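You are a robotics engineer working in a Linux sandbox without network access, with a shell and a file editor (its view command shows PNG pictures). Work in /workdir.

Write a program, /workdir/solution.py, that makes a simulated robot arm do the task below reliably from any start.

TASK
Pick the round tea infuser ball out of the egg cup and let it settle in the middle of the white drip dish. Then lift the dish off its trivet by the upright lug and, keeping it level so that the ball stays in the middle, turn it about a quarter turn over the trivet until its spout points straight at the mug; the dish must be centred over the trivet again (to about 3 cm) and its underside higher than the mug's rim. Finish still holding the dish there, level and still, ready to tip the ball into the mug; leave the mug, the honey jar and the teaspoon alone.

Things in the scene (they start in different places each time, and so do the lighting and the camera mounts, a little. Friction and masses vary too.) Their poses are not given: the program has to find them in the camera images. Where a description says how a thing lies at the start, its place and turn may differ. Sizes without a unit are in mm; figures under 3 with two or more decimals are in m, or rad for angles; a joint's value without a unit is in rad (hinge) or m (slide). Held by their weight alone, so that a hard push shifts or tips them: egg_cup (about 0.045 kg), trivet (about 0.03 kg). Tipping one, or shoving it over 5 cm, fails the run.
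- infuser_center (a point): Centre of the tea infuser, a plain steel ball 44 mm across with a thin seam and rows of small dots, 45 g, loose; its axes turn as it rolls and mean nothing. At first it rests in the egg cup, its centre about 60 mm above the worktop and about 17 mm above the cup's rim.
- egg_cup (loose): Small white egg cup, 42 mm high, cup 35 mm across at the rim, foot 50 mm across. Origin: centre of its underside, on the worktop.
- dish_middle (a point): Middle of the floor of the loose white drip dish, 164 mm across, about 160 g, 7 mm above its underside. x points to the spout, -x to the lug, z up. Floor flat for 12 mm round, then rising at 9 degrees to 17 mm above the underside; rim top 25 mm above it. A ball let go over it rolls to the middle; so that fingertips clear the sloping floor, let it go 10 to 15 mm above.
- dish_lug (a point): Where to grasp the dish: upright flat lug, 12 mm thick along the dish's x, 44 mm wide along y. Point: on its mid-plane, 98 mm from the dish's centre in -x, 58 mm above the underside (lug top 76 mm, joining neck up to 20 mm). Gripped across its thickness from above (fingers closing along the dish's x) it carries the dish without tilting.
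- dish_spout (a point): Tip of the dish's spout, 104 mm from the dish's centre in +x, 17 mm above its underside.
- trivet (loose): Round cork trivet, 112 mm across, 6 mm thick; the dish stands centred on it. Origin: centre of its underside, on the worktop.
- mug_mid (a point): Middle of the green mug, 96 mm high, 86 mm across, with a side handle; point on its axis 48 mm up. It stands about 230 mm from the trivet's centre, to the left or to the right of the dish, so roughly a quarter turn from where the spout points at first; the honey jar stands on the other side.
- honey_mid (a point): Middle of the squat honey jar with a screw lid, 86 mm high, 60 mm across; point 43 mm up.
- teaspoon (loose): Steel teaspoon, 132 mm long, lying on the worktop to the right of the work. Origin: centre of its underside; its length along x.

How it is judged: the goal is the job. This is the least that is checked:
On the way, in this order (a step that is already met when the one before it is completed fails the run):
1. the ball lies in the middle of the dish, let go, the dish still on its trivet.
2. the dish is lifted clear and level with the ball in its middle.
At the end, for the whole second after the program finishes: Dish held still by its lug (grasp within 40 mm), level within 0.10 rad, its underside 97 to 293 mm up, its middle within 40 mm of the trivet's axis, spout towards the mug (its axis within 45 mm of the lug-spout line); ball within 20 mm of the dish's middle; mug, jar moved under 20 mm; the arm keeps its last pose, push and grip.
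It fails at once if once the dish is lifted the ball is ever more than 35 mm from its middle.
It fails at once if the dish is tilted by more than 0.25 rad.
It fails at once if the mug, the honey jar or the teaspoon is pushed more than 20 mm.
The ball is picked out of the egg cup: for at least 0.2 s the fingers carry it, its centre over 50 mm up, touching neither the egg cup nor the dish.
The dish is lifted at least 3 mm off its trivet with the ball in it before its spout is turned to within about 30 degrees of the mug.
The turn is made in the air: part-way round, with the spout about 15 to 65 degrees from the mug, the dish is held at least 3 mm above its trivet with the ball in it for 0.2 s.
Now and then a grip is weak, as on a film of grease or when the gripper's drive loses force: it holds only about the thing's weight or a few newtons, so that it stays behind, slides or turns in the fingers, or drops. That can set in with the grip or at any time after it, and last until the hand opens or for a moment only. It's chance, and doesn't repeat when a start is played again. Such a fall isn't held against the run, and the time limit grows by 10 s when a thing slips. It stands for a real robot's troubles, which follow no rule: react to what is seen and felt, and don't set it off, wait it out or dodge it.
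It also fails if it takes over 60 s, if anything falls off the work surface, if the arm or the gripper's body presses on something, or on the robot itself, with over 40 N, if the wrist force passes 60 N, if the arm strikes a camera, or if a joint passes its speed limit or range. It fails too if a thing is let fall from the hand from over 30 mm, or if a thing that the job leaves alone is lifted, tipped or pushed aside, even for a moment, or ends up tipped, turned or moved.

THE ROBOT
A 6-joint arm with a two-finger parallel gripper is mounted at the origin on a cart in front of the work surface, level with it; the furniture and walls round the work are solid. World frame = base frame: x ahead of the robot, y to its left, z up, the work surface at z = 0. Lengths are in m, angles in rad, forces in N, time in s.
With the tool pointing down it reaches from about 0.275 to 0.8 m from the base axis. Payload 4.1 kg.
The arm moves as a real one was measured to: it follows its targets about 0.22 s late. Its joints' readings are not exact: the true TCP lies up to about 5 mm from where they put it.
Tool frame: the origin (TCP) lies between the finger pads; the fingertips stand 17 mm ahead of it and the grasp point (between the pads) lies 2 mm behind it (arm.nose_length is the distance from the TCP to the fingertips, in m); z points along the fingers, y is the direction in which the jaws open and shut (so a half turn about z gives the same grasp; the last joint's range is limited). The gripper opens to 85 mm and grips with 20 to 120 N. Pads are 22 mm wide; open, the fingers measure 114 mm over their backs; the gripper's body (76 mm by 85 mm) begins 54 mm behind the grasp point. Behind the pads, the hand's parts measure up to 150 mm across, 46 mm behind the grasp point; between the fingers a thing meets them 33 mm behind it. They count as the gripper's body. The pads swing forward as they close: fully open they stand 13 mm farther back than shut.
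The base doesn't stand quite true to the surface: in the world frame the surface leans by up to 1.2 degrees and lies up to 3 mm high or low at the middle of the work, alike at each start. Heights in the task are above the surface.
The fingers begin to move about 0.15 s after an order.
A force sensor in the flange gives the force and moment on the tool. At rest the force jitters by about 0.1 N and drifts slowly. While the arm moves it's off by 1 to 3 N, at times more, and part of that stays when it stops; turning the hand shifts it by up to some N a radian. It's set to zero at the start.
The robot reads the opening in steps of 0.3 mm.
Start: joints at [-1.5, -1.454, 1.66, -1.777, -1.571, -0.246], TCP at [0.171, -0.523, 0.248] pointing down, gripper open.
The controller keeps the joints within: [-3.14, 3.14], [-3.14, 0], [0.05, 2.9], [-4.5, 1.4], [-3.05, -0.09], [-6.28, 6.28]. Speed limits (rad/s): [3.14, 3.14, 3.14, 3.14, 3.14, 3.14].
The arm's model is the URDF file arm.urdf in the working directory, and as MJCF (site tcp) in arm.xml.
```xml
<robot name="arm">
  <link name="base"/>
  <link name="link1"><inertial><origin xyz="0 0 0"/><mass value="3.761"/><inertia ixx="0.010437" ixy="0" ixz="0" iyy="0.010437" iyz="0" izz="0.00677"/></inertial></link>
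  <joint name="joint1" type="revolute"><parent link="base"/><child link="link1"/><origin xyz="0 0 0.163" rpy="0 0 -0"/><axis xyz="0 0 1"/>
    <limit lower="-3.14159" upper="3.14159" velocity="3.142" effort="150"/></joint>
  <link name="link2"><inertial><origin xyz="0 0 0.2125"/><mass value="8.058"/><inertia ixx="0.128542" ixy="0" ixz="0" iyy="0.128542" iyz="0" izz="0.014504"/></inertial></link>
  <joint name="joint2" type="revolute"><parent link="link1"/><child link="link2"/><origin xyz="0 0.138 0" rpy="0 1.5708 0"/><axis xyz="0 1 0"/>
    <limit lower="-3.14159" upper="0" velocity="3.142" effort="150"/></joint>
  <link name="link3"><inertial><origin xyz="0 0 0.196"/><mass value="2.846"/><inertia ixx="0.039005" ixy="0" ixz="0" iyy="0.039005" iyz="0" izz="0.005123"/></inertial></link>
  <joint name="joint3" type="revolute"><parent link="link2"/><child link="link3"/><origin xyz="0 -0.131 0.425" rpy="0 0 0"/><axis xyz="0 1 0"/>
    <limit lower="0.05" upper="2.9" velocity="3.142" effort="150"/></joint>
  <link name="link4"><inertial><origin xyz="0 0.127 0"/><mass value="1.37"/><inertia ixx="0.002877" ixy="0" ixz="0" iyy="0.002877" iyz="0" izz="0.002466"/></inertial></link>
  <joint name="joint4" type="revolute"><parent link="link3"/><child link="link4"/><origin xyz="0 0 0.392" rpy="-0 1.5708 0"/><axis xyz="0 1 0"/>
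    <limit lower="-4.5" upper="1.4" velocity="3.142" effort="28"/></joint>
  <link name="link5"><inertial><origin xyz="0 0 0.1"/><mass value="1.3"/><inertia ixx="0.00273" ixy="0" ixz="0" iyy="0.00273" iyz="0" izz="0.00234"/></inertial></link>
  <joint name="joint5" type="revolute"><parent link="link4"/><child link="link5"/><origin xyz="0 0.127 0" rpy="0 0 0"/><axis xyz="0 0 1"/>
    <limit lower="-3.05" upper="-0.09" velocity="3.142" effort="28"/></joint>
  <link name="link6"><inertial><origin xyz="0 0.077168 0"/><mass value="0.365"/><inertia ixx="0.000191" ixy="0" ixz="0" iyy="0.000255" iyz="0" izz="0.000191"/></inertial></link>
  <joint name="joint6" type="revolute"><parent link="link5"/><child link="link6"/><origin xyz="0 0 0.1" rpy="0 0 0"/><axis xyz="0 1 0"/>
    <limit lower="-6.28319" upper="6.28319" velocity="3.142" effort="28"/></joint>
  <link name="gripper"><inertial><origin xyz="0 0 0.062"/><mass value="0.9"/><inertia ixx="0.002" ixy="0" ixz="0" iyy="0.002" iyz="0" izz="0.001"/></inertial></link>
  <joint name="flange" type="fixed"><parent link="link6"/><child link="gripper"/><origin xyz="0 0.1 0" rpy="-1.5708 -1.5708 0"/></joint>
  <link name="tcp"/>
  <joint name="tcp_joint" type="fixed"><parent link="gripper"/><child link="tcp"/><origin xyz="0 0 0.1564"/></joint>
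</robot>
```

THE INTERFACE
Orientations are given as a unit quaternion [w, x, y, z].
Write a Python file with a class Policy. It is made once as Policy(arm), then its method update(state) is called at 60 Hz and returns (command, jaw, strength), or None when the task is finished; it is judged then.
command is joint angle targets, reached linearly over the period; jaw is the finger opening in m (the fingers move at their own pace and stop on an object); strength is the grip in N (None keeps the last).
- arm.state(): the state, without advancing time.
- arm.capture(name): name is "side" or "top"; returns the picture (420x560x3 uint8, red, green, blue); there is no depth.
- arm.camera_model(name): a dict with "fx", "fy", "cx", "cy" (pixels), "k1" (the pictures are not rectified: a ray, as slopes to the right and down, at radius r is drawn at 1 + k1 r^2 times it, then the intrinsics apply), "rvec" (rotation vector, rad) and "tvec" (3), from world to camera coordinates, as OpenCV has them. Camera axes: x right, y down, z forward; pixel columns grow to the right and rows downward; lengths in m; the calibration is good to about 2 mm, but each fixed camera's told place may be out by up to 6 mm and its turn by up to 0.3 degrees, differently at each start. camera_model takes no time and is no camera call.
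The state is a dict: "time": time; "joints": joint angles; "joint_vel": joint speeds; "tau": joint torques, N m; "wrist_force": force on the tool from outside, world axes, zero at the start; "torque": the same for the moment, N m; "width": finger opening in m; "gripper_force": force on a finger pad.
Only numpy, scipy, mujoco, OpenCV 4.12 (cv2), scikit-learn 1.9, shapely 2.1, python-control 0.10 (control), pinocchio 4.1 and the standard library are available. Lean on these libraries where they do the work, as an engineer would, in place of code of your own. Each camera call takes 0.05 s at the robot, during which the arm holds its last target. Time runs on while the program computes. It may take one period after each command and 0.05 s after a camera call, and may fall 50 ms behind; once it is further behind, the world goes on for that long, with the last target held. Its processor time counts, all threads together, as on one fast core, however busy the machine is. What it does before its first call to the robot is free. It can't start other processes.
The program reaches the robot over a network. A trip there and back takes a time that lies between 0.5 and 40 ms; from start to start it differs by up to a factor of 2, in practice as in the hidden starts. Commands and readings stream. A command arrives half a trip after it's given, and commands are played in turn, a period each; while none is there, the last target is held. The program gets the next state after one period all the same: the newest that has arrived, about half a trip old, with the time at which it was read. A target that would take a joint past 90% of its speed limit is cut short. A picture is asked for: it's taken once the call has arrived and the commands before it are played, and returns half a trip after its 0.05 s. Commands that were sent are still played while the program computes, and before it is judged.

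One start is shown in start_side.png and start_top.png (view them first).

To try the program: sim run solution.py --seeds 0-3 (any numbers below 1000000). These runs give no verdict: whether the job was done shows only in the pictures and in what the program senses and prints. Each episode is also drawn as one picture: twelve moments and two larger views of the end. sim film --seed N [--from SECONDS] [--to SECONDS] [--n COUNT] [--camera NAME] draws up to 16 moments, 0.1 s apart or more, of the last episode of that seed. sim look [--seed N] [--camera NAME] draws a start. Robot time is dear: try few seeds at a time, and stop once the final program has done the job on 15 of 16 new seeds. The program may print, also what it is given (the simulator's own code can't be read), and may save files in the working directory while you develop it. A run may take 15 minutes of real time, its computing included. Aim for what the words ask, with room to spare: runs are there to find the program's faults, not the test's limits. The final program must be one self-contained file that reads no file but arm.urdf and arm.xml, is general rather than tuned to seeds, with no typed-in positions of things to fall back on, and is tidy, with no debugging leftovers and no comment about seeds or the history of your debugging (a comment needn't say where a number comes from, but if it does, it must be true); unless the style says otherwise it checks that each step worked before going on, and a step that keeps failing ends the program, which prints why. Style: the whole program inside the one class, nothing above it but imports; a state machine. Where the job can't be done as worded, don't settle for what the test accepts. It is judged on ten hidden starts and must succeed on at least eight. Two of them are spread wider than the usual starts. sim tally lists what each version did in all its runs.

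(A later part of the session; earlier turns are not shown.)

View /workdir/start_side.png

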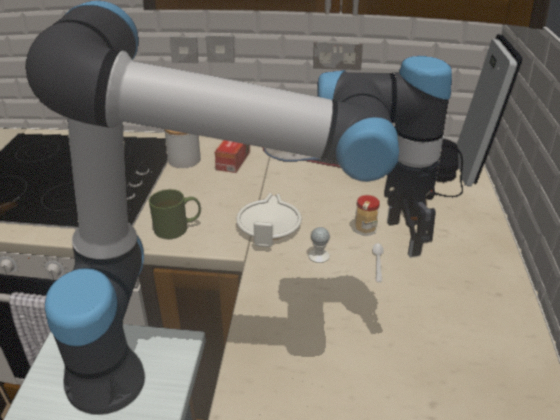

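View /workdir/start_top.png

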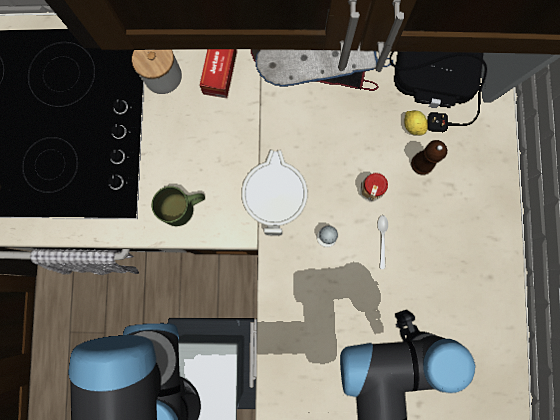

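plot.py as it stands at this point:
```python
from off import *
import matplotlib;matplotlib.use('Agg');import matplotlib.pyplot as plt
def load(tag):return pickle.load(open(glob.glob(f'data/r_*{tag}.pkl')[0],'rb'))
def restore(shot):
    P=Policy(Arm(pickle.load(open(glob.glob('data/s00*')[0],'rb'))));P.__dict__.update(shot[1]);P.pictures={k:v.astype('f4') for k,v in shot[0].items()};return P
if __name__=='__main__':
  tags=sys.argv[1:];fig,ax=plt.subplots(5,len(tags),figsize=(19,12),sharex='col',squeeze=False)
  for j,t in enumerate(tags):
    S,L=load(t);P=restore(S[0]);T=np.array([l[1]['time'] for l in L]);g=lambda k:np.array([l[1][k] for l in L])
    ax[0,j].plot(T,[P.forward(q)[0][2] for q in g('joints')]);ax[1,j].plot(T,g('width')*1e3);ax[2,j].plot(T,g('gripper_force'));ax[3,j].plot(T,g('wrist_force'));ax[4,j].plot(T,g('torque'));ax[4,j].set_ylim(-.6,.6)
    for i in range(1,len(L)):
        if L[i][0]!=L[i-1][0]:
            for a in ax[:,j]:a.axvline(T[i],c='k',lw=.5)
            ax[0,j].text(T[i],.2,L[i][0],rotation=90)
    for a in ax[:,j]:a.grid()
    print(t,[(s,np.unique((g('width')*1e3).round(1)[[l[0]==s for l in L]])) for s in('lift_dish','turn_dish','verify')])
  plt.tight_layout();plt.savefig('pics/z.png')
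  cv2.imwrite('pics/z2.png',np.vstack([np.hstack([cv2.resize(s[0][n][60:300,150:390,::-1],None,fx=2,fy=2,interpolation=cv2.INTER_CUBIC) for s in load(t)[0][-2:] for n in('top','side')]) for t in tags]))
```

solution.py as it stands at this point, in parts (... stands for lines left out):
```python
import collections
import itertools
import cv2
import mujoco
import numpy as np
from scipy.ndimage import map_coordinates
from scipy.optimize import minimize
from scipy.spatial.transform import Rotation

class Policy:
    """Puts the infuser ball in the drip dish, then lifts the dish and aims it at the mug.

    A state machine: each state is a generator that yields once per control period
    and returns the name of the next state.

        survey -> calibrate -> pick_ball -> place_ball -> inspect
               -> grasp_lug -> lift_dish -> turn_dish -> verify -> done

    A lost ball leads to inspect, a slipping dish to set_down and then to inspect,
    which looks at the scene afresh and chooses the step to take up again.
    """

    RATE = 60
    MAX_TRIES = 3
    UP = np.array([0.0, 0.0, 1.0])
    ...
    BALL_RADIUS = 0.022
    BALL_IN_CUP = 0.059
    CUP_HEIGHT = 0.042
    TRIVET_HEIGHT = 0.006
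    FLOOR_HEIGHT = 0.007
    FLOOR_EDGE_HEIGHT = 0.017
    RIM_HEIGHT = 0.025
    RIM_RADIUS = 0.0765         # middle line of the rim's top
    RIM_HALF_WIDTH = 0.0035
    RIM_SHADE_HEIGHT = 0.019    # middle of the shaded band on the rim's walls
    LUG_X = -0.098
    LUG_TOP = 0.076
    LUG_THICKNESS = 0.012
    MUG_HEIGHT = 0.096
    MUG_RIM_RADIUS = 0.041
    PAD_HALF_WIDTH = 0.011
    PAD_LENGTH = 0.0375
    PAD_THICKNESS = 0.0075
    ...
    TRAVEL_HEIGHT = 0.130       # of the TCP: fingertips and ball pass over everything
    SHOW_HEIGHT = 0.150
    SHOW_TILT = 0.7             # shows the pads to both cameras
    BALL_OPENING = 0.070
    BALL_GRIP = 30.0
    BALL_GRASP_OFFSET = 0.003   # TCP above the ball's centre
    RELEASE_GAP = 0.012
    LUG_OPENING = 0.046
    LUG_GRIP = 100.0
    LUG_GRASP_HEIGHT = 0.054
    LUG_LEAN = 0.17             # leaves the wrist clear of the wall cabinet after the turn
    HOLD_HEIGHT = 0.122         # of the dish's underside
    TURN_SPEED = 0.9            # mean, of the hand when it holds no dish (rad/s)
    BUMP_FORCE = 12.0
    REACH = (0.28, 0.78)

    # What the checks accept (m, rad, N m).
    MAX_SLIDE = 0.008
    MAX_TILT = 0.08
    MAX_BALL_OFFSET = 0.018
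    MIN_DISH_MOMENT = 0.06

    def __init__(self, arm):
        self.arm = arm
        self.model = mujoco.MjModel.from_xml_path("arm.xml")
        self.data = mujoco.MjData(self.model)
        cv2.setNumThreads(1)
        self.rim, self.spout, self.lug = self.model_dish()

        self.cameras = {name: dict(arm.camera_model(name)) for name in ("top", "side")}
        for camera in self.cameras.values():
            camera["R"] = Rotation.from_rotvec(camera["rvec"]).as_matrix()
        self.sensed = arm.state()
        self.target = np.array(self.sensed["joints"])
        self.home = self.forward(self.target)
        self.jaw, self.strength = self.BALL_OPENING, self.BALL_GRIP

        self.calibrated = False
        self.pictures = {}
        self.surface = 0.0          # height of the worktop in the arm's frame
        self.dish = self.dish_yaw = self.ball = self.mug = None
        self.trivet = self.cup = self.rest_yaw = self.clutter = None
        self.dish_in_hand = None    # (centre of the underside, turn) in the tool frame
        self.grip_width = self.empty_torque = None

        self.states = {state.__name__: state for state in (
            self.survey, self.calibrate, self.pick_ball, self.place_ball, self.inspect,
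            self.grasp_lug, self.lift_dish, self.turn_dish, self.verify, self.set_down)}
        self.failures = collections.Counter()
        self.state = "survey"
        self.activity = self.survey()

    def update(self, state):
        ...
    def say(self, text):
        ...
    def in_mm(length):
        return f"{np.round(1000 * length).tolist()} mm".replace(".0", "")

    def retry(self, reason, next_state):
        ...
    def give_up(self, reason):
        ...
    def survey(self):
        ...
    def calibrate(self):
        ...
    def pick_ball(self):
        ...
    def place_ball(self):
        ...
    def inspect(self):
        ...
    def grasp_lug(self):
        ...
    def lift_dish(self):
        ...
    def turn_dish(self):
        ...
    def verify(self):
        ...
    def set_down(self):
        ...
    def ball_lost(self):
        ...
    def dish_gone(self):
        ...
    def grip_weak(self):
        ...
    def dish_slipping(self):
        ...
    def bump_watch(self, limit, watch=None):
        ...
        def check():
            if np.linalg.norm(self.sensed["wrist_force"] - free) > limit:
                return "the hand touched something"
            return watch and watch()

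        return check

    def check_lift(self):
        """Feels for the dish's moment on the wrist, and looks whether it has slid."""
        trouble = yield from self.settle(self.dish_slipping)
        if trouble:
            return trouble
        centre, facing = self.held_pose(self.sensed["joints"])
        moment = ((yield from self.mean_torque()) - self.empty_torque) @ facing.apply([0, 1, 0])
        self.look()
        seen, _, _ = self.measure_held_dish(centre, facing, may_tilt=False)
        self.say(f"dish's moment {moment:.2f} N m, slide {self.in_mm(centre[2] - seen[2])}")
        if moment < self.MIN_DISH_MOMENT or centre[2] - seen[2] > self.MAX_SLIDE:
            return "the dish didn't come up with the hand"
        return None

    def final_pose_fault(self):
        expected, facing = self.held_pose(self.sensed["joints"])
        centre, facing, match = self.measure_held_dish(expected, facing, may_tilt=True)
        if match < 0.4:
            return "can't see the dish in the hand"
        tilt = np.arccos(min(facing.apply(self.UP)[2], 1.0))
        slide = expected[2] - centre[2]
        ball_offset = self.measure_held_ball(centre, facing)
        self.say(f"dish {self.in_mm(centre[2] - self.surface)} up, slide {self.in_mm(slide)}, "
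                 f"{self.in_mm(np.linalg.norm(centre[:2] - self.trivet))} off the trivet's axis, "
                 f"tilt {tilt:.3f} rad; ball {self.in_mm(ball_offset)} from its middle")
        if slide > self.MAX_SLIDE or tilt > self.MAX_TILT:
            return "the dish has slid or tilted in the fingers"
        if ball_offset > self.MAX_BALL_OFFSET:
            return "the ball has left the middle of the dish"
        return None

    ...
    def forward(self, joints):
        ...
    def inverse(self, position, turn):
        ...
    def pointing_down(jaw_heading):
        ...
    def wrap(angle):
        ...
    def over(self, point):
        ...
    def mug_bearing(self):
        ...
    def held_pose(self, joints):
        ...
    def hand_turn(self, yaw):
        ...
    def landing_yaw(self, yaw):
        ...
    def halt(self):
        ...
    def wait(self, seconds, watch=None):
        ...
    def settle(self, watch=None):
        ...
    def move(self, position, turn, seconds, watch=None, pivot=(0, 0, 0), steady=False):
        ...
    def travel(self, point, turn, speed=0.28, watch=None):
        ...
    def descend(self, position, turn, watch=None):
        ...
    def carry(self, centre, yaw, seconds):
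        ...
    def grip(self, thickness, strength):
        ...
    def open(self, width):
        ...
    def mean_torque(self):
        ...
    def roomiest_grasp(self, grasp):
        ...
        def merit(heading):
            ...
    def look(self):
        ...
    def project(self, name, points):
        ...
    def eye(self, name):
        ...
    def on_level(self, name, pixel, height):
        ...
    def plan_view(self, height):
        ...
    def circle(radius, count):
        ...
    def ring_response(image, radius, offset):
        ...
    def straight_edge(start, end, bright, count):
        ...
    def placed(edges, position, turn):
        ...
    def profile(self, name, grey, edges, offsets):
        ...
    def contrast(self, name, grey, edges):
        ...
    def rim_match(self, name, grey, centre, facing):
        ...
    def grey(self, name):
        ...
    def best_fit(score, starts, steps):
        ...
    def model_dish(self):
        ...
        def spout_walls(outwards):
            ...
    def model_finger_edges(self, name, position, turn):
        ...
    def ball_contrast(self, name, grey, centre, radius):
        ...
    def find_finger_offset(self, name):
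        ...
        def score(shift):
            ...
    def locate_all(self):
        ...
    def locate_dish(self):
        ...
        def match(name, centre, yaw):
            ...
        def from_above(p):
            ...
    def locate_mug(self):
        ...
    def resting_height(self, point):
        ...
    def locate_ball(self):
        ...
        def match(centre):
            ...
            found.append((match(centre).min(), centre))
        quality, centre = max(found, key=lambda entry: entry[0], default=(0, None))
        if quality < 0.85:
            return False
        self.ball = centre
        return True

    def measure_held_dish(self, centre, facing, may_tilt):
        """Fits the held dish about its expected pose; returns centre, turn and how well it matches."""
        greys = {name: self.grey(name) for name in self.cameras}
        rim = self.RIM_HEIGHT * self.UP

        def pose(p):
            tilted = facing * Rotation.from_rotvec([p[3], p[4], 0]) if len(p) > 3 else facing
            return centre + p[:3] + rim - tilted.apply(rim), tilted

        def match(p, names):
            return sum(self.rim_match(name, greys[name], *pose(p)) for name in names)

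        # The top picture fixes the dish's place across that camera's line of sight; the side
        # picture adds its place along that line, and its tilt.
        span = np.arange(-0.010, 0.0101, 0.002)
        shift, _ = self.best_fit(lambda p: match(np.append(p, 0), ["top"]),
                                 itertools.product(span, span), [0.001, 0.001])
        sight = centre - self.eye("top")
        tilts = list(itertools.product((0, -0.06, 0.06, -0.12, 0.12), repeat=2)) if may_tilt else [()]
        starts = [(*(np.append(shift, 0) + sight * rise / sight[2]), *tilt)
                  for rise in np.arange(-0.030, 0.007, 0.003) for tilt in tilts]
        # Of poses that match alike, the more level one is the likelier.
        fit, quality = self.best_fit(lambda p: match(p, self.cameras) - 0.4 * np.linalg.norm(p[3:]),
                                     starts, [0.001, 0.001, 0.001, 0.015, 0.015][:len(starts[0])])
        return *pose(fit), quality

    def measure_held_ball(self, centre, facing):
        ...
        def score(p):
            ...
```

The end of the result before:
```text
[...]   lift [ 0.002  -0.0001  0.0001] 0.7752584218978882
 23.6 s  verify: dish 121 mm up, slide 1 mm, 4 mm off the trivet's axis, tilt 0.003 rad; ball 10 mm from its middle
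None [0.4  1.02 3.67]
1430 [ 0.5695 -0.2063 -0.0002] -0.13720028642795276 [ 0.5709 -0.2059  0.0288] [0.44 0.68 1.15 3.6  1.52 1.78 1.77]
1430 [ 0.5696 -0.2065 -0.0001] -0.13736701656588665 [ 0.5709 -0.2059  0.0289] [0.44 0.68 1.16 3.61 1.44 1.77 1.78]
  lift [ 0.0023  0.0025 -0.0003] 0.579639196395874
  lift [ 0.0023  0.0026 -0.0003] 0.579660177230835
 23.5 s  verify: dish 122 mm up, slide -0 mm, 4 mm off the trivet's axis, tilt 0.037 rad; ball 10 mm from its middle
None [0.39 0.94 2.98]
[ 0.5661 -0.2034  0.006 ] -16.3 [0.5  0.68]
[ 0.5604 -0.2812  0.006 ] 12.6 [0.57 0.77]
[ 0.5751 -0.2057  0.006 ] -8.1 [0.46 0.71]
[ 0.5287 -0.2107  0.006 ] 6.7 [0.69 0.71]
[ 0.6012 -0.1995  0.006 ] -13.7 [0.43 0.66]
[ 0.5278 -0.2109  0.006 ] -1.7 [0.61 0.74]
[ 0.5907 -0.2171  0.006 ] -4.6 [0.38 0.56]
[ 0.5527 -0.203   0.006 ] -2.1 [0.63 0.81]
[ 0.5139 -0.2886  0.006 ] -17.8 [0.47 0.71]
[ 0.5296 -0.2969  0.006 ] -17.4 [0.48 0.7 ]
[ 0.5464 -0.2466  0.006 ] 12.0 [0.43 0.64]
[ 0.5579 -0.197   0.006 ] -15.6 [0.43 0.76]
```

```bash
cd /workdir; cat solution.py wrap.txt > dev.py; sim run dev.py --seeds 20-27
```

```text
seed 20: ran (33.0 s, 1.29 s of it while the program computed)
  peaks (forces smoothed over 0.04 s; joint_speed as a share of its limit): {'wrist_N': 1.9, 'joint_speed': 0.51}
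  printed:
      2.6 s  calibrate: dish at [516, -199, -3] mm, heading -0.14 rad; ball at [359, -260, 50] mm; mug at [460, -408] mm
      6.5 s  pick_ball: the grip is weak; going to inspect
      9.8 s  inspect: dish at [516, -199, -3] mm, heading -0.14 rad; ball 168 mm from its middle
      9.8 s  inspect: the ball isn't in the middle of the dish; going to pick_ball
     20.9 s  inspect: dish at [516, -199, -3] mm, heading -0.14 rad; ball 2 mm from its middle
     26.3 s  lift_dish: dish's moment 0.13 N m, slide 5 mm
     31.3 s  verify: dish 127 mm up, slide -5 mm, 1 mm off the trivet's axis, tilt 0.003 rad; ball 12 mm from its middle
     31.7 s  done: end, log 001705
seed 21: ran (25.67 s, 1.05 s of it while the program computed)
  peaks (forces smoothed over 0.04 s; joint_speed as a share of its limit): {'wrist_N': 2.17, 'joint_speed': 0.53}
  printed:
      2.6 s  calibrate: dish at [531, -266, -3] mm, heading -0.29 rad; ball at [339, -249, 50] mm; mug at [504, -486] mm
     13.7 s  inspect: dish at [531, -266, -3] mm, heading -0.29 rad; ball 3 mm from its middle
     19.0 s  lift_dish: dish's moment 0.19 N m, slide 0 mm
     24.0 s  verify: dish 124 mm up, slide -3 mm, 3 mm off the trivet's axis, tilt 0.025 rad; ball 11 mm from its middle
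     24.4 s  done: end, log 001706
seed 22: ran (25.74 s, 1.03 s of it while the program computed)
  peaks (forces smoothed over 0.04 s; joint_speed as a share of its limit): {'wrist_N': 2.47, 'joint_speed': 0.72}
  printed:
      2.6 s  calibrate: dish at [515, -252, -1] mm, heading -0.06 rad; ball at [348, -267, 52] mm; mug at [530, -8] mm
     13.8 s  inspect: dish at [515, -252, 1] mm, heading -0.05 rad; ball 0 mm from its middle
     19.1 s  lift_dish: dish's moment 0.21 N m, slide 1 mm
     24.0 s  verify: dish 120 mm up, slide 2 mm, 2 mm off the trivet's axis, tilt 0.000 rad; ball 8 mm from its middle
     24.4 s  done: end, log 001708
seed 23: ran (27.15 s, 1.02 s of it while the program computed)
  peaks (forces smoothed over 0.04 s; joint_speed as a share of its limit): {'wrist_N': 2.99, 'joint_speed': 0.49}
  printed:
      2.6 s  calibrate: dish at [591, -164, -5] mm, heading -0.11 rad; ball at [336, -392, 48] mm; mug at [586, -374] mm
     14.8 s  inspect: dish at [591, -163, -5] mm, heading -0.11 rad; ball 3 mm from its middle
     20.5 s  lift_dish: dish's moment 0.25 N m, slide -0 mm
     25.4 s  verify: dish 124 mm up, slide -2 mm, 3 mm off the trivet's axis, tilt 0.028 rad; ball 10 mm from its middle
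     25.8 s  done: end, log 001707
seed 24: ran (25.26 s, 0.97 s of it while the program computed)
  peaks (forces smoothed over 0.04 s; joint_speed as a share of its limit): {'wrist_N': 2.64, 'joint_speed': 0.55}
  printed:
      2.6 s  calibrate: dish at [537, -250, -0] mm, heading -0.48 rad; ball at [437, -347, 53] mm; mug at [472, -462] mm
     13.2 s  inspect: dish at [537, -250, -0] mm, heading -0.48 rad; ball 1 mm from its middle
     18.6 s  lift_dish: dish's moment 0.19 N m, slide -5 mm
     23.6 s  verify: dish 124 mm up, slide -2 mm, 3 mm off the trivet's axis, tilt 0.015 rad; ball 11 mm from its middle
     23.9 s  done: end, log 001739
seed 25: ran (26.35 s, 0.96 s of it while the program computed)
  peaks (forces smoothed over 0.04 s; joint_speed as a share of its limit): {'wrist_N': 2.21, 'joint_speed': 0.72}
  printed:
      2.6 s  calibrate: dish at [565, -187, -4] mm, heading 0.10 rad; ball at [436, -428, 49] mm; mug at [562, -392] mm
     14.2 s  inspect: dish at [565, -187, -4] mm, heading 0.10 rad; ball 2 mm from its middle
     19.6 s  lift_dish: dish's moment 0.15 N m, slide -2 mm
     24.6 s  verify: dish 125 mm up, slide -3 mm, 3 mm off the trivet's axis, tilt 0.010 rad; ball 13 mm from its middle
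     25.0 s  done: end, log 001747
seed 26: ran (33.14 s, 1.16 s of it while the program computed)
  peaks (forces smoothed over 0.04 s; joint_speed as a share of its limit): {'wrist_N': 2.15, 'joint_speed': 0.51}
  printed:
      2.6 s  calibrate: dish at [546, -224, 2] mm, heading -0.17 rad; ball at [403, -266, 55] mm; mug at [578, 14] mm
     13.3 s  inspect: dish at [546, -224, 2] mm, heading -0.17 rad; ball 1 mm from its middle
     17.4 s  lift_dish: the grip is weak; going to set_down
     21.1 s  inspect: dish at [547, -223, 1] mm, heading -0.16 rad; ball 11 mm from its middle
     26.5 s  lift_dish: dish's moment 0.15 N m, slide -2 mm
     31.4 s  verify: dish 121 mm up, slide 0 mm, 1 mm off the trivet's axis, tilt 0.019 rad; ball 9 mm from its middle
     31.8 s  done: end, log 001755
seed 27: ran (25.68 s, 1.07 s of it while the program computed)
  peaks (forces smoothed over 0.04 s; joint_speed as a share of its limit): {'wrist_N': 1.9, 'joint_speed': 0.54}
  printed:
      2.6 s  calibrate: dish at [533, -291, -3] mm, heading -0.17 rad; ball at [357, -395, 50] mm; mug at [554, -36] mm
     13.8 s  inspect: dish at [533, -291, -3] mm, heading -0.17 rad; ball 2 mm from its middle
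     19.0 s  lift_dish: dish's moment 0.15 N m, slide 0 mm
     24.0 s  verify: dish 124 mm up, slide -2 mm, 1 mm off the trivet's axis, tilt 0.023 rad; ball 10 mm from its middle
     24.4 s  done: end, log 001763
seed 20 drawn, picture: /workdir/pics/film_26_20.png
seed 21 drawn, picture: /workdir/pics/film_26_21.png
seed 22 drawn, picture: /workdir/pics/film_26_22.png
seed 23 drawn, picture: /workdir/pics/film_26_23.png
seed 24 drawn, picture: /workdir/pics/film_26_24.png
seed 25 drawn, picture: /workdir/pics/film_26_25.png
seed 26 drawn, picture: /workdir/pics/film_26_26.png
seed 27 drawn, picture: /workdir/pics/film_26_27.png
8 run
```

```bash
cd /workdir; python plot.py 1705 1755 1739; cat > t5.py <<'E'
from plot import *
S,L=load('1755')
for s,st,r in L:
    if 17.1<st['time']<18.2:print(s,st['time'],round(st['width']*1e3,1),round(st['gripper_force'],1),st['wrist_force'].round(1),st['torque'].round(2))
T=[]
for t in ['1705','1739','1747','1708']:
    S=load(t)[0]
    P=restore([s for s in S if s[1]['state']=='inspect'][-1]);R=Rotation.from_euler('z',P.dish_yaw)
    T.append(crop(P,'side',P.dish+[0,0,.02],P.placed(np.vstack([P.rim,P.lug]),P.dish,R)[:,0],45,7)[130:-130])
    for sh in S[-2:]:
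        P=restore(sh);c,R=P.held_pose(P.sensed['joints']);c,R,q=P.measure_held_dish(c,R,P.state=='verify');print(q)
        T.append(crop(P,'side',c+[0,0,.02],P.placed(P.rim,c,R)[:,0],45,7)[130:-130])
cv2.imwrite('pics/z2.png',grid(T,3))
E
python t5.py
```

View /workdir/pics/z.png

View /workdir/pics/z2.png

```text
1705 [('lift_dish', array([10.8])), ('turn_dish', array([10.8])), ('verify', array([10.8]))]
1755 [('lift_dish', array([10.8, 11.1, 11.6])), ('turn_dish', array([10.8])), ('verify', array([10.8]))]
1739 [('lift_dish', array([10.8])), ('turn_dish', array([10.8])), ('verify', array([10.8]))]
grasp_lug 17.1167 16.6 0.0 [ 0.2 -0.1  0. ] [ 0.27 -0.04 -0.01]
grasp_lug 17.1333 14.0 0.0 [0.2 0.  0. ] [ 0.27 -0.04 -0.01]
grasp_lug 17.15 11.6 27.5 [-0.6 -1.4 -3.7] [ 0.18  1.06 -0.25]
grasp_lug 17.1667 10.8 97.6 [ 2.9  0.4 -0.1] [ 0.51 -0.23  0.12]
grasp_lug 17.1833 10.8 97.9 [ 0.3 -0.3 -1.2] [ 0.32 -0.01  0.01]
grasp_lug 17.2 10.8 97.7 [-1.3  0.2 -1.8] [ 0.48  0.48 -0.02]
grasp_lug 17.2167 10.8 97.9 [ 0.2 -0.4 -1.6] [0.35 0.09 0.02]
grasp_lug 17.2333 10.8 97.8 [ 0.1 -0.2 -1.6] [0.39 0.11 0.  ]
grasp_lug 17.25 10.8 97.8 [-0.2 -0.  -1.8] [ 0.39  0.13 -0.01]
grasp_lug 17.2667 10.8 97.8 [-0.   0.  -1.8] [ 0.39  0.11 -0.  ]
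grasp_lug 17.2833 10.8 97.8 [ 0.   0.  -1.8] [ 0.39  0.11 -0.  ]
grasp_lug 17.3 10.8 97.9 [ 0.  -0.1 -1.9] [ 0.38  0.11 -0.01]
grasp_lug 17.3167 10.8 97.9 [-0.  -0.2 -1.8] [ 0.37  0.11 -0.01]
grasp_lug 17.3333 10.8 98.7 [-1.  -0.4 -2. ] [ 0.27  0.25 -0.03]
grasp_lug 17.35 10.8 98.5 [ 0.3 -0.3 -1.6] [ 0.36  0.12 -0.  ]
grasp_lug 17.3667 10.8 98.5 [ 0.3  0.  -1.8] [ 0.37  0.08 -0.01]
grasp_lug 17.3833 10.8 98.6 [-0.  -0.  -1.8] [ 0.38  0.13 -0.  ]
lift_dish 17.4 11.1 71.8 [-0.  -0.1 -1.6] [ 0.38  0.16 -0.01]
lift_dish 17.4167 11.6 41.2 [ 0.1 -0.1 -1.7] [ 0.38  0.09 -0.01]
set_down 17.4333 11.6 23.1 [ 0.1 -0.1 -1.7] [ 0.39  0.11 -0.  ]
set_down 17.45 11.9 12.9 [-0.4 -0.1 -1.3] [ 0.35  0.1  -0.  ]
set_down 17.4667 11.9 7.8 [ 0.9  0.1 -0.3] [ 0.33 -0.09  0.03]
set_down 17.4833 11.9 6.0 [-0.1 -0.2 -0.6] [ 0.31  0.08 -0.01]
set_down 17.5 11.9 5.2 [-0.2  0.  -0.6] [ 0.32  0.13 -0.01]
set_down 17.5167 11.9 4.8 [-0.1  0.  -0.6] [ 0.33  0.13 -0.01]
set_down 17.5333 11.9 4.6 [-0.2 -0.1 -0.7] [ 0.32  0.13 -0.01]
set_down 17.55 11.9 4.5 [-0.2 -0.  -0.5] [ 0.32  0.12 -0.02]
set_down 17.5667 11.9 4.5 [-0.3 -0.1 -0.4] [ 0.33  0.14 -0.02]
set_down 17.5833 11.9 4.4 [-0.3 -0.2 -0.7] [ 0.32  0.12 -0.02]
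set_down 17.6 12.2 0.0 [-0.1 -0.2 -0.4] [ 0.28  0.   -0.02]
set_down 17.6167 14.3 0.5 [ 0.8 -0.4  0.5] [ 0.19 -0.24  0.04]
set_down 17.6333 16.6 0.0 [-0.  -0.2 -0.2] [ 0.26 -0.04 -0.01]
set_down 17.65 19.2 0.0 [-0.1 -0.2 -0.2] [ 0.26 -0.04  0.01]
set_down 17.6667 21.5 0.0 [ 0.2 -0.2 -0.2] [ 0.25 -0.05 -0.01]
set_down 17.6833 24.2 0.0 [-0.  -0.1 -0.1] [ 0.26 -0.04  0.  ]
set_down 17.7 26.5 0.0 [ 0.1  0.  -0.3] [ 0.25 -0.04 -0.01]
set_down 17.7167 29.1 0.0 [ 0.3 -0.2 -0.1] [ 0.26 -0.04 -0.01]
set_down 17.7333 31.4 0.0 [-0.  -0.1 -0.4] [ 0.26 -0.04  0.  ]
set_down 17.75 34.0 0.0 [-0.2 -0.2 -0.1] [ 0.26 -0.03 -0.  ]
set_down 17.7667 36.4 0.0 [ 0.  -0.1 -0.1] [ 0.27 -0.03 -0.01]
set_down 17.7833 39.0 0.0 [ 0.2 -0.1 -0.2] [ 0.25 -0.03  0.  ]
set_down 17.8 41.3 0.0 [ 0.  -0.2 -0.2] [ 0.26 -0.04 -0.01]
inspect 17.8167 43.9 0.0 [ 0.  -0.2 -0.3] [ 0.25 -0.04 -0.01]
inspect 17.8333 45.4 0.0 [-0.2  0.1 -0.2] [ 0.26 -0.05 -0.  ]
inspect 17.85 45.7 0.0 [-0.  -0.2 -0.4] [ 0.26 -0.04  0.  ]
inspect 17.8667 46.0 0.0 [ 0.1 -0.2 -0.2] [ 0.24 -0.05 -0.  ]
inspect 17.8833 46.0 0.0 [ 0.1 -0.1 -0.4] [ 0.26 -0.04  0.  ]
inspect 17.9 46.0 0.0 [-0.1 -0.2 -0.3] [ 0.26 -0.03 -0.01]
inspect 17.9167 46.0 0.0 [-0.  -0.2 -0.5] [ 0.26 -0.05 -0.  ]
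inspect 17.9333 46.0 0.0 [-0.1 -0.1 -0.3] [ 0.26 -0.05 -0.  ]
inspect 17.95 46.0 0.0 [ 0.1 -0.1 -0.5] [ 0.26 -0.04 -0.  ]
inspect 17.9667 46.0 0.0 [-0.1 -0.1 -0.6] [ 0.26 -0.05 -0.  ]
inspect 17.9833 46.0 0.0 [-0.1  0.  -0.4] [ 0.27 -0.03 -0.01]
inspect 18.0 46.0 0.0 [ 0.1 -0.3 -0.8] [ 0.25 -0.04 -0.01]
inspect 18.0167 46.0 0.0 [-0.  -0.2 -0.7] [ 0.25 -0.05 -0.  ]
inspect 18.0333 46.0 0.0 [ 0.3 -0.1 -0.9] [ 0.27 -0.05 -0.  ]
inspect 18.05 46.0 0.0 [ 0.  -0.1 -0.8] [ 0.27 -0.04  0.  ]
inspect 18.0667 46.0 0.0 [ 0.   0.1 -0.8] [ 0.26 -0.04  0.  ]
inspect 18.0833 46.0 0.0 [-0.1  0.3 -0.4] [ 0.27 -0.03 -0.01]
inspect 18.1 46.0 0.0 [ 0.3 -0.1 -0.8] [ 0.26 -0.04 -0.01]
inspect 18.1167 46.0 0.0 [ 0.1 -0.1 -1.2] [ 0.26 -0.05 -0.01]
inspect 18.1333 46.0 0.0 [ 0.1  0.2 -0.9] [ 0.28 -0.04 -0.01]
inspect 18.15 46.0 0.0 [-0.3  0.1 -1.3] [ 0.25 -0.05  0.01]
inspect 18.1667 46.0 0.0 [-0.4  0.3 -1.4] [ 0.25 -0.05  0.  ]
inspect 18.1833 46.0 0.0 [-0.5  0.2 -1.2] [ 0.25 -0.05  0.01]
0.6621798872947693
0.8985137600965695
0.5585163831710815
1.2573078952074375
1.0659217834472656
1.4099394382778878
0.6832818388938904
1.0603089970001254
```

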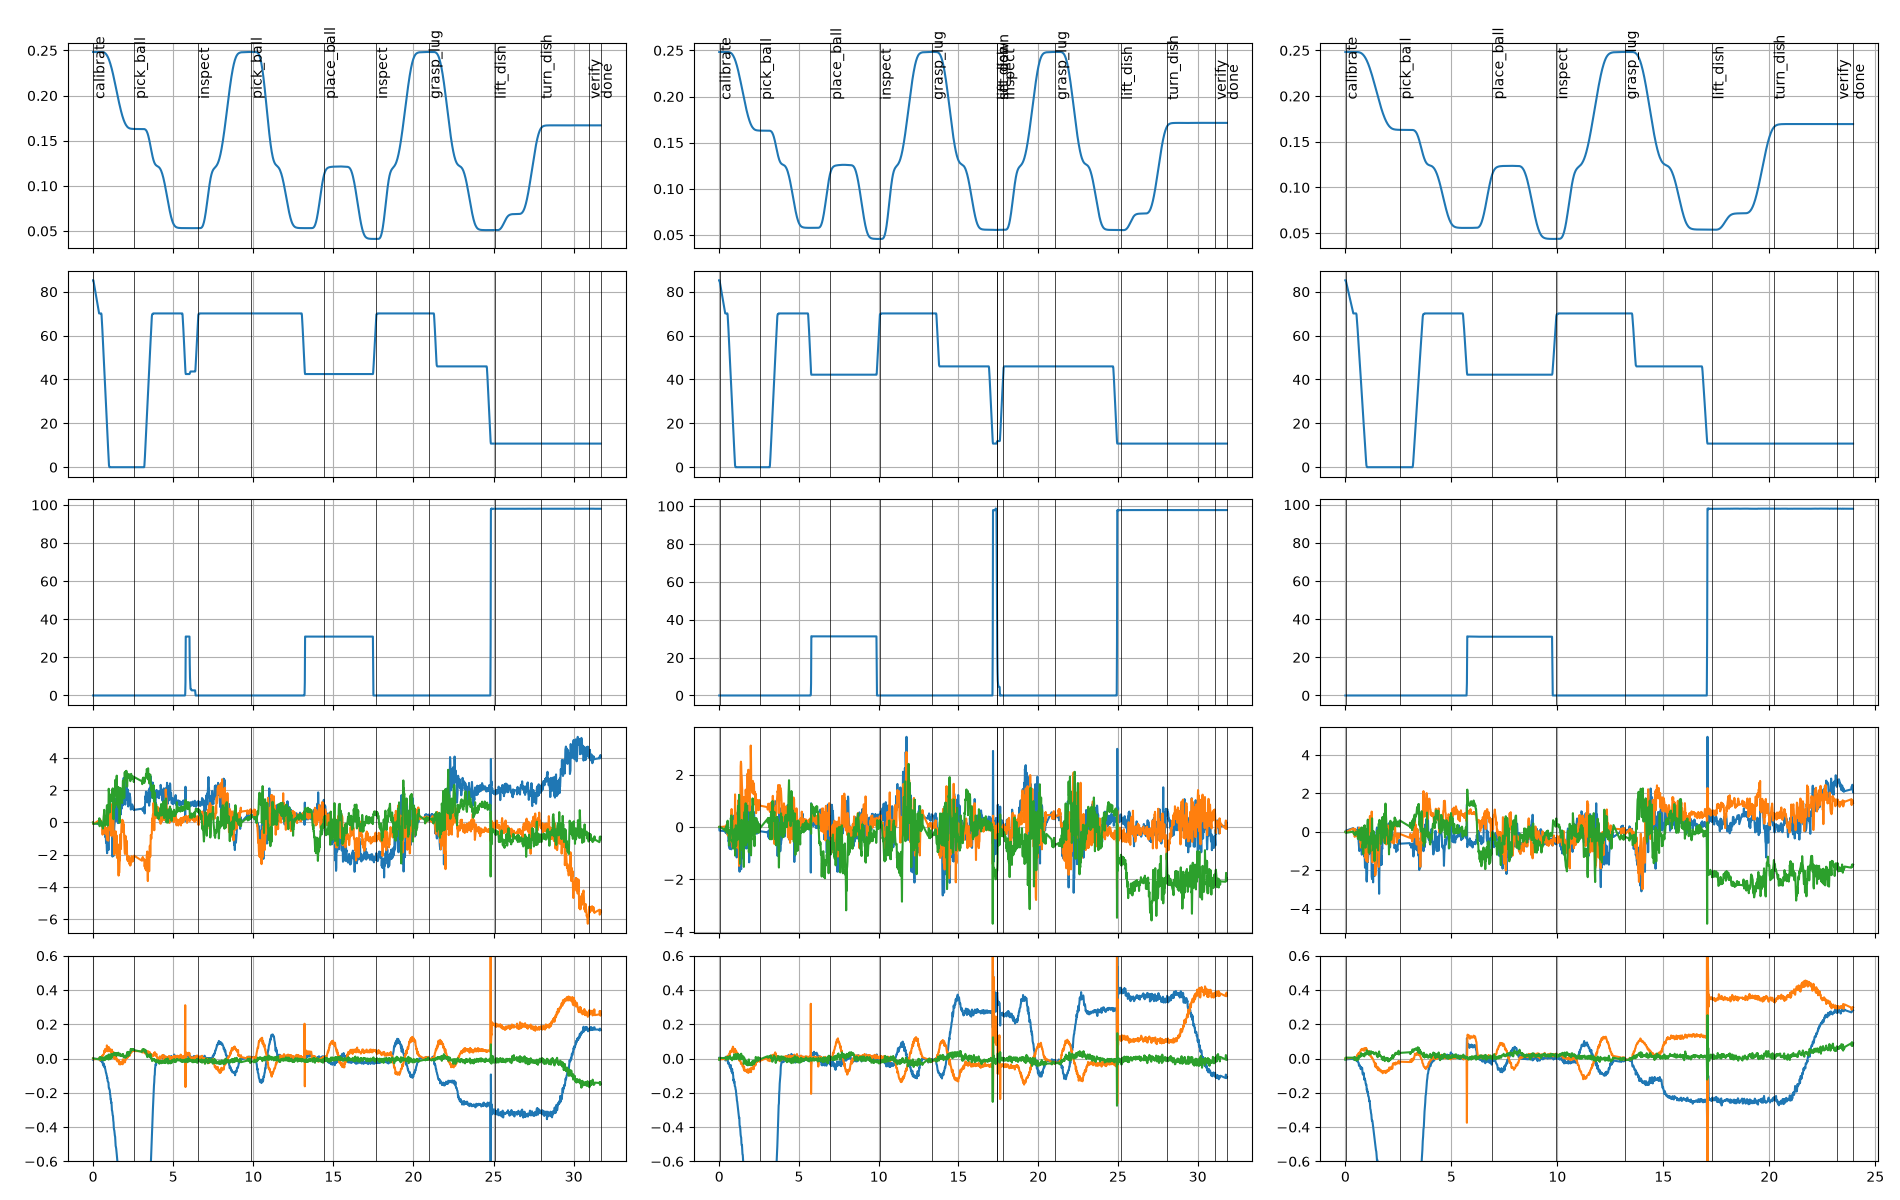

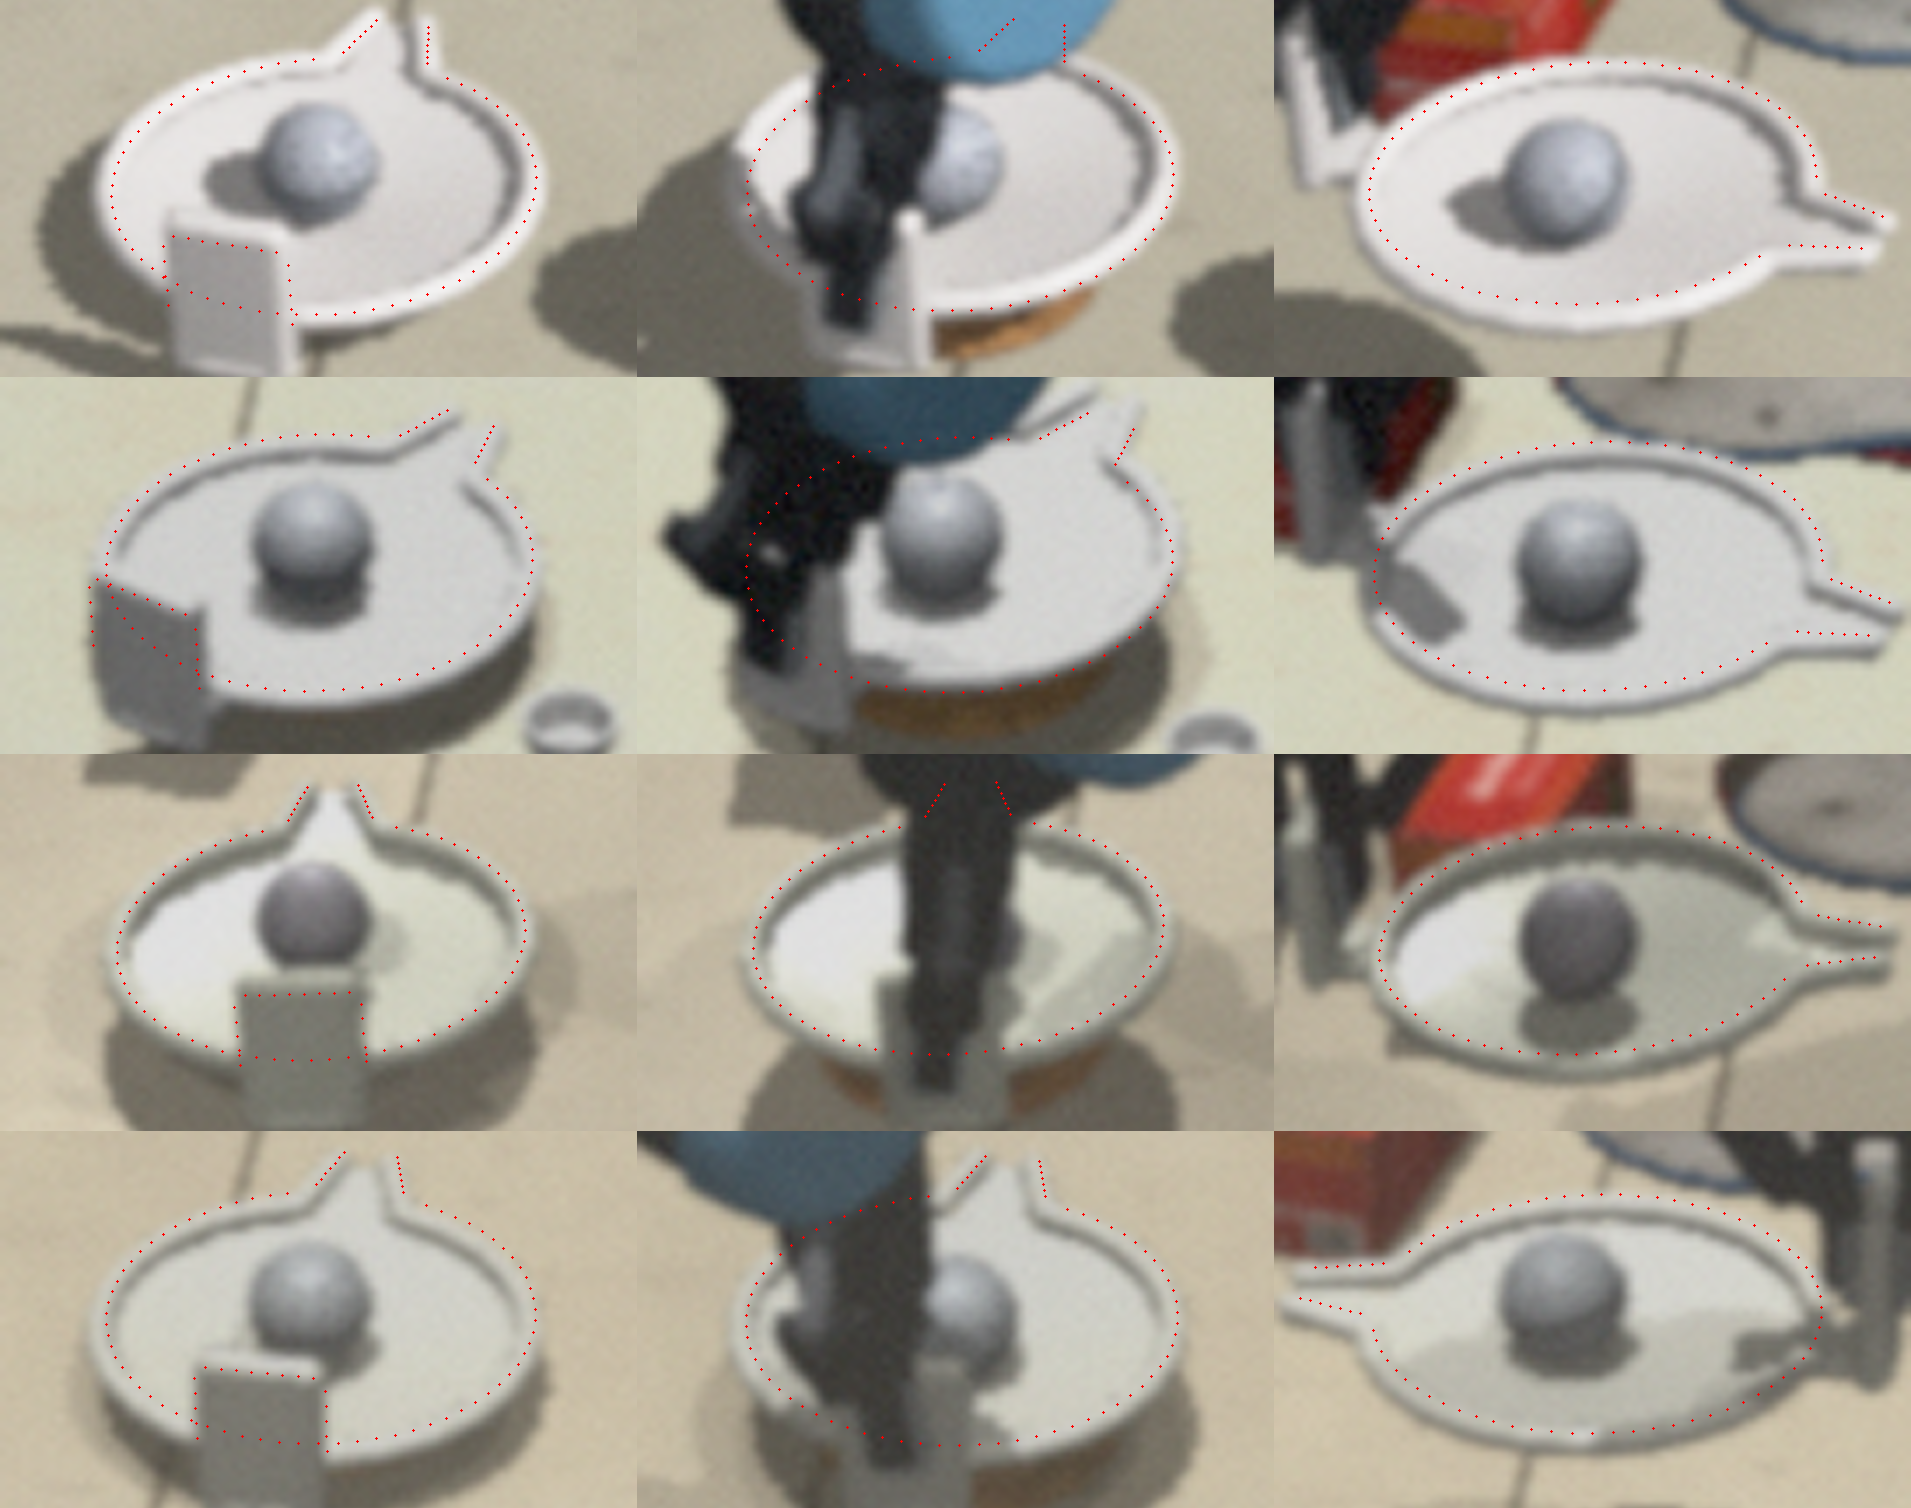

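```bash
cd /workdir; cat > t6.py <<'E'
from plot import *
fig,ax=plt.subplots(2,2,figsize=(18,11));ax=ax.flat;dz=np.arange(-.03,.02,.001)
for f in sorted(glob.glob('data/r_*')):
    S=pickle.load(open(f,'rb'))[0]
    P=restore([s for s in S if s[1]['state']=='inspect'][-1]);P.rim,P.spout,P.lug=P.model_dish();R=Rotation.from_euler('z',P.dish_yaw);g=P.grey('side');px=P.project('top',P.dish)
    C=[P.on_level('top',px,P.dish[2]+d) for d in dz]
    ax[0].plot(dz*1e3,[P.rim_match('side',g,c,R)+.1*P.contrast('side',g,P.placed(P.lug,c,R)).mean() for c in C])
    bp=P.project('top',P.ball);ax[1].plot(dz*1e3,[P.ball_contrast('side',g,P.on_level('top',bp,P.ball[2]+d),.022).mean() for d in dz])
    for k,st in((2,'lift_dish'),(3,'verify')):
        P=restore([s for s in S if s[1]['state']==st][-1]);P.rim,P.spout,P.lug=P.model_dish();c,R=P.held_pose(P.sensed['joints']);c2,R,_=P.measure_held_dish(c,R,False);g=P.grey('side');px=P.project('top',c2)
        ax[k].plot(dz*1e3,[P.rim_match('side',g,P.on_level('top',px,c[2]+d),R) for d in dz])
for a,t in zip(ax,['standing','ball in dish','low','final']):a.grid();a.set_title(t)
plt.tight_layout();plt.savefig('pics/z.png',dpi=80)
E
python t6.py
```

View /workdir/pics/z.png

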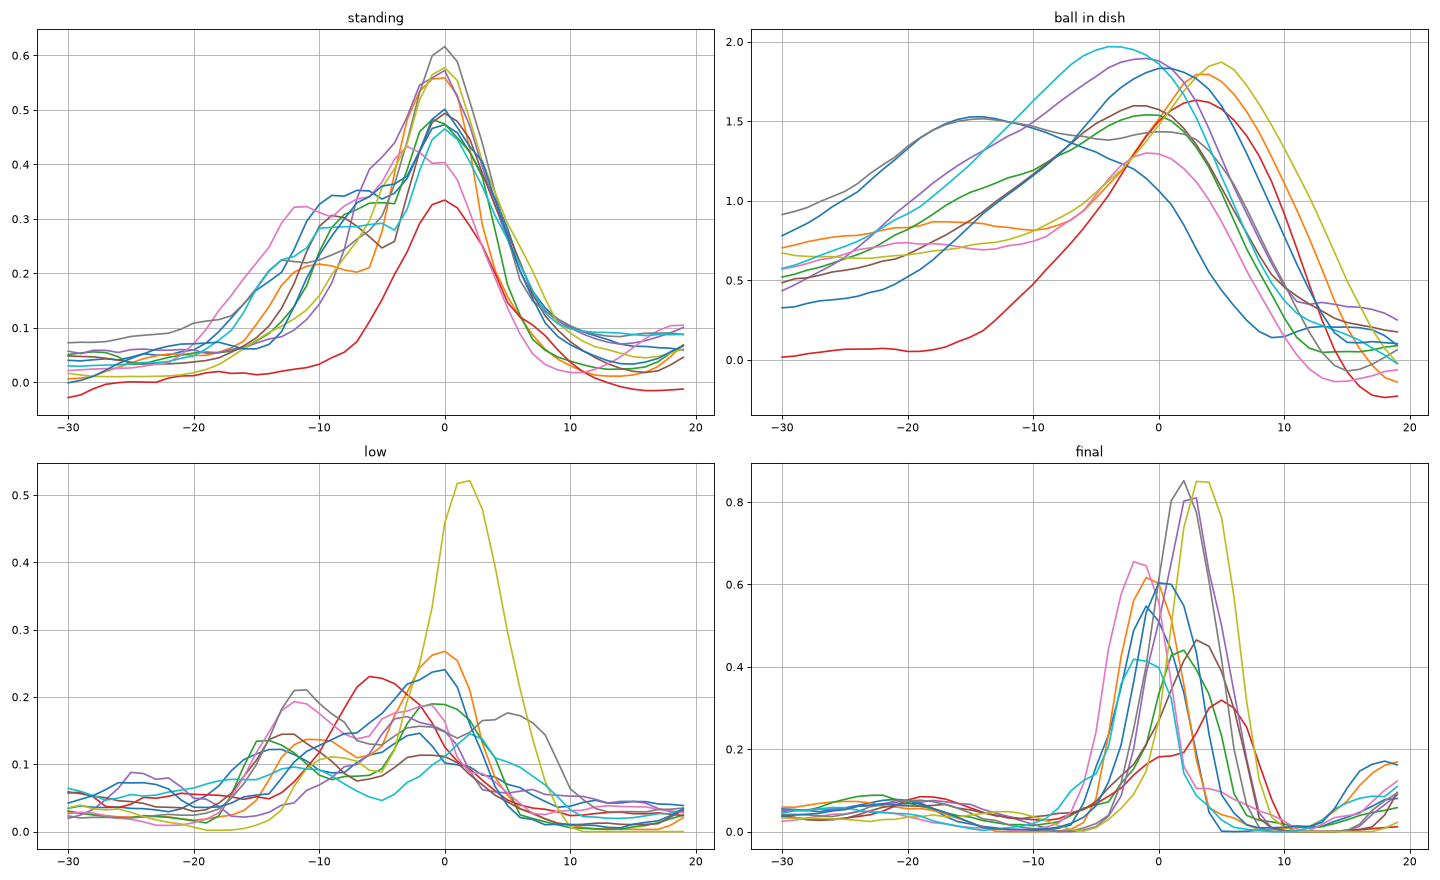

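```bash
cd /workdir; python - <<'E'
s=open('solution.py').read()
def between(a,b,new):
    global s
    i=s.index(a);j=s.index(b,i) if b else len(s);s=s[:i]+new+s[j:]
def rep(a,b):
    global s
    assert s.count(a)==1,(a,s.count(a));s=s.replace(a,b)
between("    def check_lift","    def final_pose_fault",'''    def check_lift(self):
        """Feels for the moment of the dish's weight on the wrist."""
        trouble = yield from self.settle(self.dish_slipping)
        if trouble:
            return trouble
        _, facing = self.held_pose(self.sensed["joints"])
        moment = ((yield from self.mean_torque()) - self.empty_torque) @ facing.apply([0, 1, 0])
        return "the dish didn't come up with the hand" if moment < self.MIN_DISH_MOMENT else None

''')
rep("(expected, facing, may_tilt=True)","(expected, facing)")
rep("facing, may_tilt):","facing):")
rep(" if len(p) > 3 else facing","")
rep('match(np.append(p, 0), ["top"])','match(np.append(p, [0, 0, 0]), ["top"])')
rep(" if may_tilt else [()]","")
rep("[:len(starts[0])]","")
rep("MAX_SLIDE = 0.008","MAX_SLIDE = 0.010")
rep("HOLD_HEIGHT = 0.122 ","HOLD_HEIGHT = 0.128 ")
rep('''f"{np.round(1000 * length).tolist()} mm".replace(".0", "")''','''f"{(np.round(1000 * length) + 0.0).tolist()} mm".replace(".0", "")''')
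open('solution.py','w').write(s)
E
mk(){ cat solution.py wrap.txt > $1; cat >> $1; }
mk fA.py <<'E'
    n=0
    def fault(s,r):
        if s.state=='place_ball' or s.n:
            s.n+=1
            if 14<s.n<26: return r[0],.06,r[2]
        return r
E
mk fB.py <<'E'
    n=0
    def fault(s,r):
        if s.state=='turn_dish' or s.n:
            s.n+=1
            if 90<s.n<125: return r[0],.017,r[2]
        return r
E
mk fC.py <<'E'
    n=0
    def grip(s,th,f):
        if s.state=='grasp_lug' and not s.n:
            s.n=1;p,R=s.forward(s.target);yield from s.move(p+[0,0,.018],R,.5);yield from s.settle()
        return (yield from super().grip(th,f))
E
sim run fA.py --seeds 23; sim run fB.py --seeds 22;  sim run fC.py --seeds 3
```

```text
seed 23: ran (28.62 s, 3.53 s of it while the program computed)
  peaks (forces smoothed over 0.04 s; joint_speed as a share of its limit): {'wrist_N': 1.21, 'joint_speed': 0.48}
  printed:
      2.6 s  calibrate: dish at [590, -163, -1] mm, heading -0.11 rad; ball at [336, -392, 52] mm; mug at [584, -372] mm
      8.4 s  place_ball: the ball slipped out of the fingers; going to inspect
     15.6 s  inspect: can't find the ball at rest; going to inspect
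     21.4 s  inspect: can't find the ball at rest; going to inspect
     27.2 s  inspect: giving up: can't find the ball at rest (3 times)
     27.2 s  failed: end, log 001911
seed 23 drawn, picture: /workdir/pics/film_27_23.png
1 run
seed 22: ran (50.57 s, 1.61 s of it while the program computed)
  peaks (forces smoothed over 0.04 s; joint_speed as a share of its limit): {'wrist_N': 3.17, 'joint_speed': 0.8}
  printed:
      2.5 s  calibrate: dish at [515, -252, -1] mm, heading -0.05 rad; ball at [348, -267, 52] mm; mug at [530, -8] mm
     13.8 s  inspect: dish at [515, -252, -1] mm, heading -0.06 rad; ball 0 mm from its middle
     22.2 s  turn_dish: the lug has moved in the fingers; going to set_down
     25.8 s  inspect: dish at [518, -248, -1] mm, heading 0.90 rad; ball 257 mm from its middle
     25.8 s  inspect: the ball isn't in the middle of the dish; going to pick_ball
     38.9 s  inspect: dish at [518, -248, -1] mm, heading 0.90 rad; ball 1 mm from its middle
     48.8 s  verify: dish 129 mm up, slide -1 mm, 2 mm off the trivet's axis, tilt 0.025 rad; ball 7 mm from its middle
     49.3 s  done: end, log 001930
seed 22 drawn, picture: /workdir/pics/film_28_22.png
1 run
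seed 3: ran (42.46 s, 1.47 s of it while the program computed)
  peaks (forces smoothed over 0.04 s; joint_speed as a share of its limit): {'wrist_N': 9.16, 'joint_speed': 0.82}
  printed:
      2.5 s  calibrate: dish at [528, -206, 1] mm, heading 0.12 rad; ball at [438, -299, 54] mm; mug at [564, -412] mm
     13.2 s  inspect: dish at [528, -206, 0] mm, heading 0.12 rad; ball 1 mm from its middle
     24.0 s  verify: dish 111 mm up, slide 17 mm, 3 mm off the trivet's axis, tilt 0.033 rad; ball 11 mm from its middle
     24.0 s  verify: the dish has slid or tilted in the fingers; going to set_down
     30.4 s  inspect: dish at [530, -205, 0] mm, heading -1.37 rad; ball 2 mm from its middle
     40.8 s  verify: dish 128 mm up, slide -1 mm, 2 mm off the trivet's axis, tilt 0.012 rad; ball 10 mm from its middle
     41.1 s  done: end, log 001949
seed 3 drawn, picture: /workdir/pics/film_29_3.png
1 run
```

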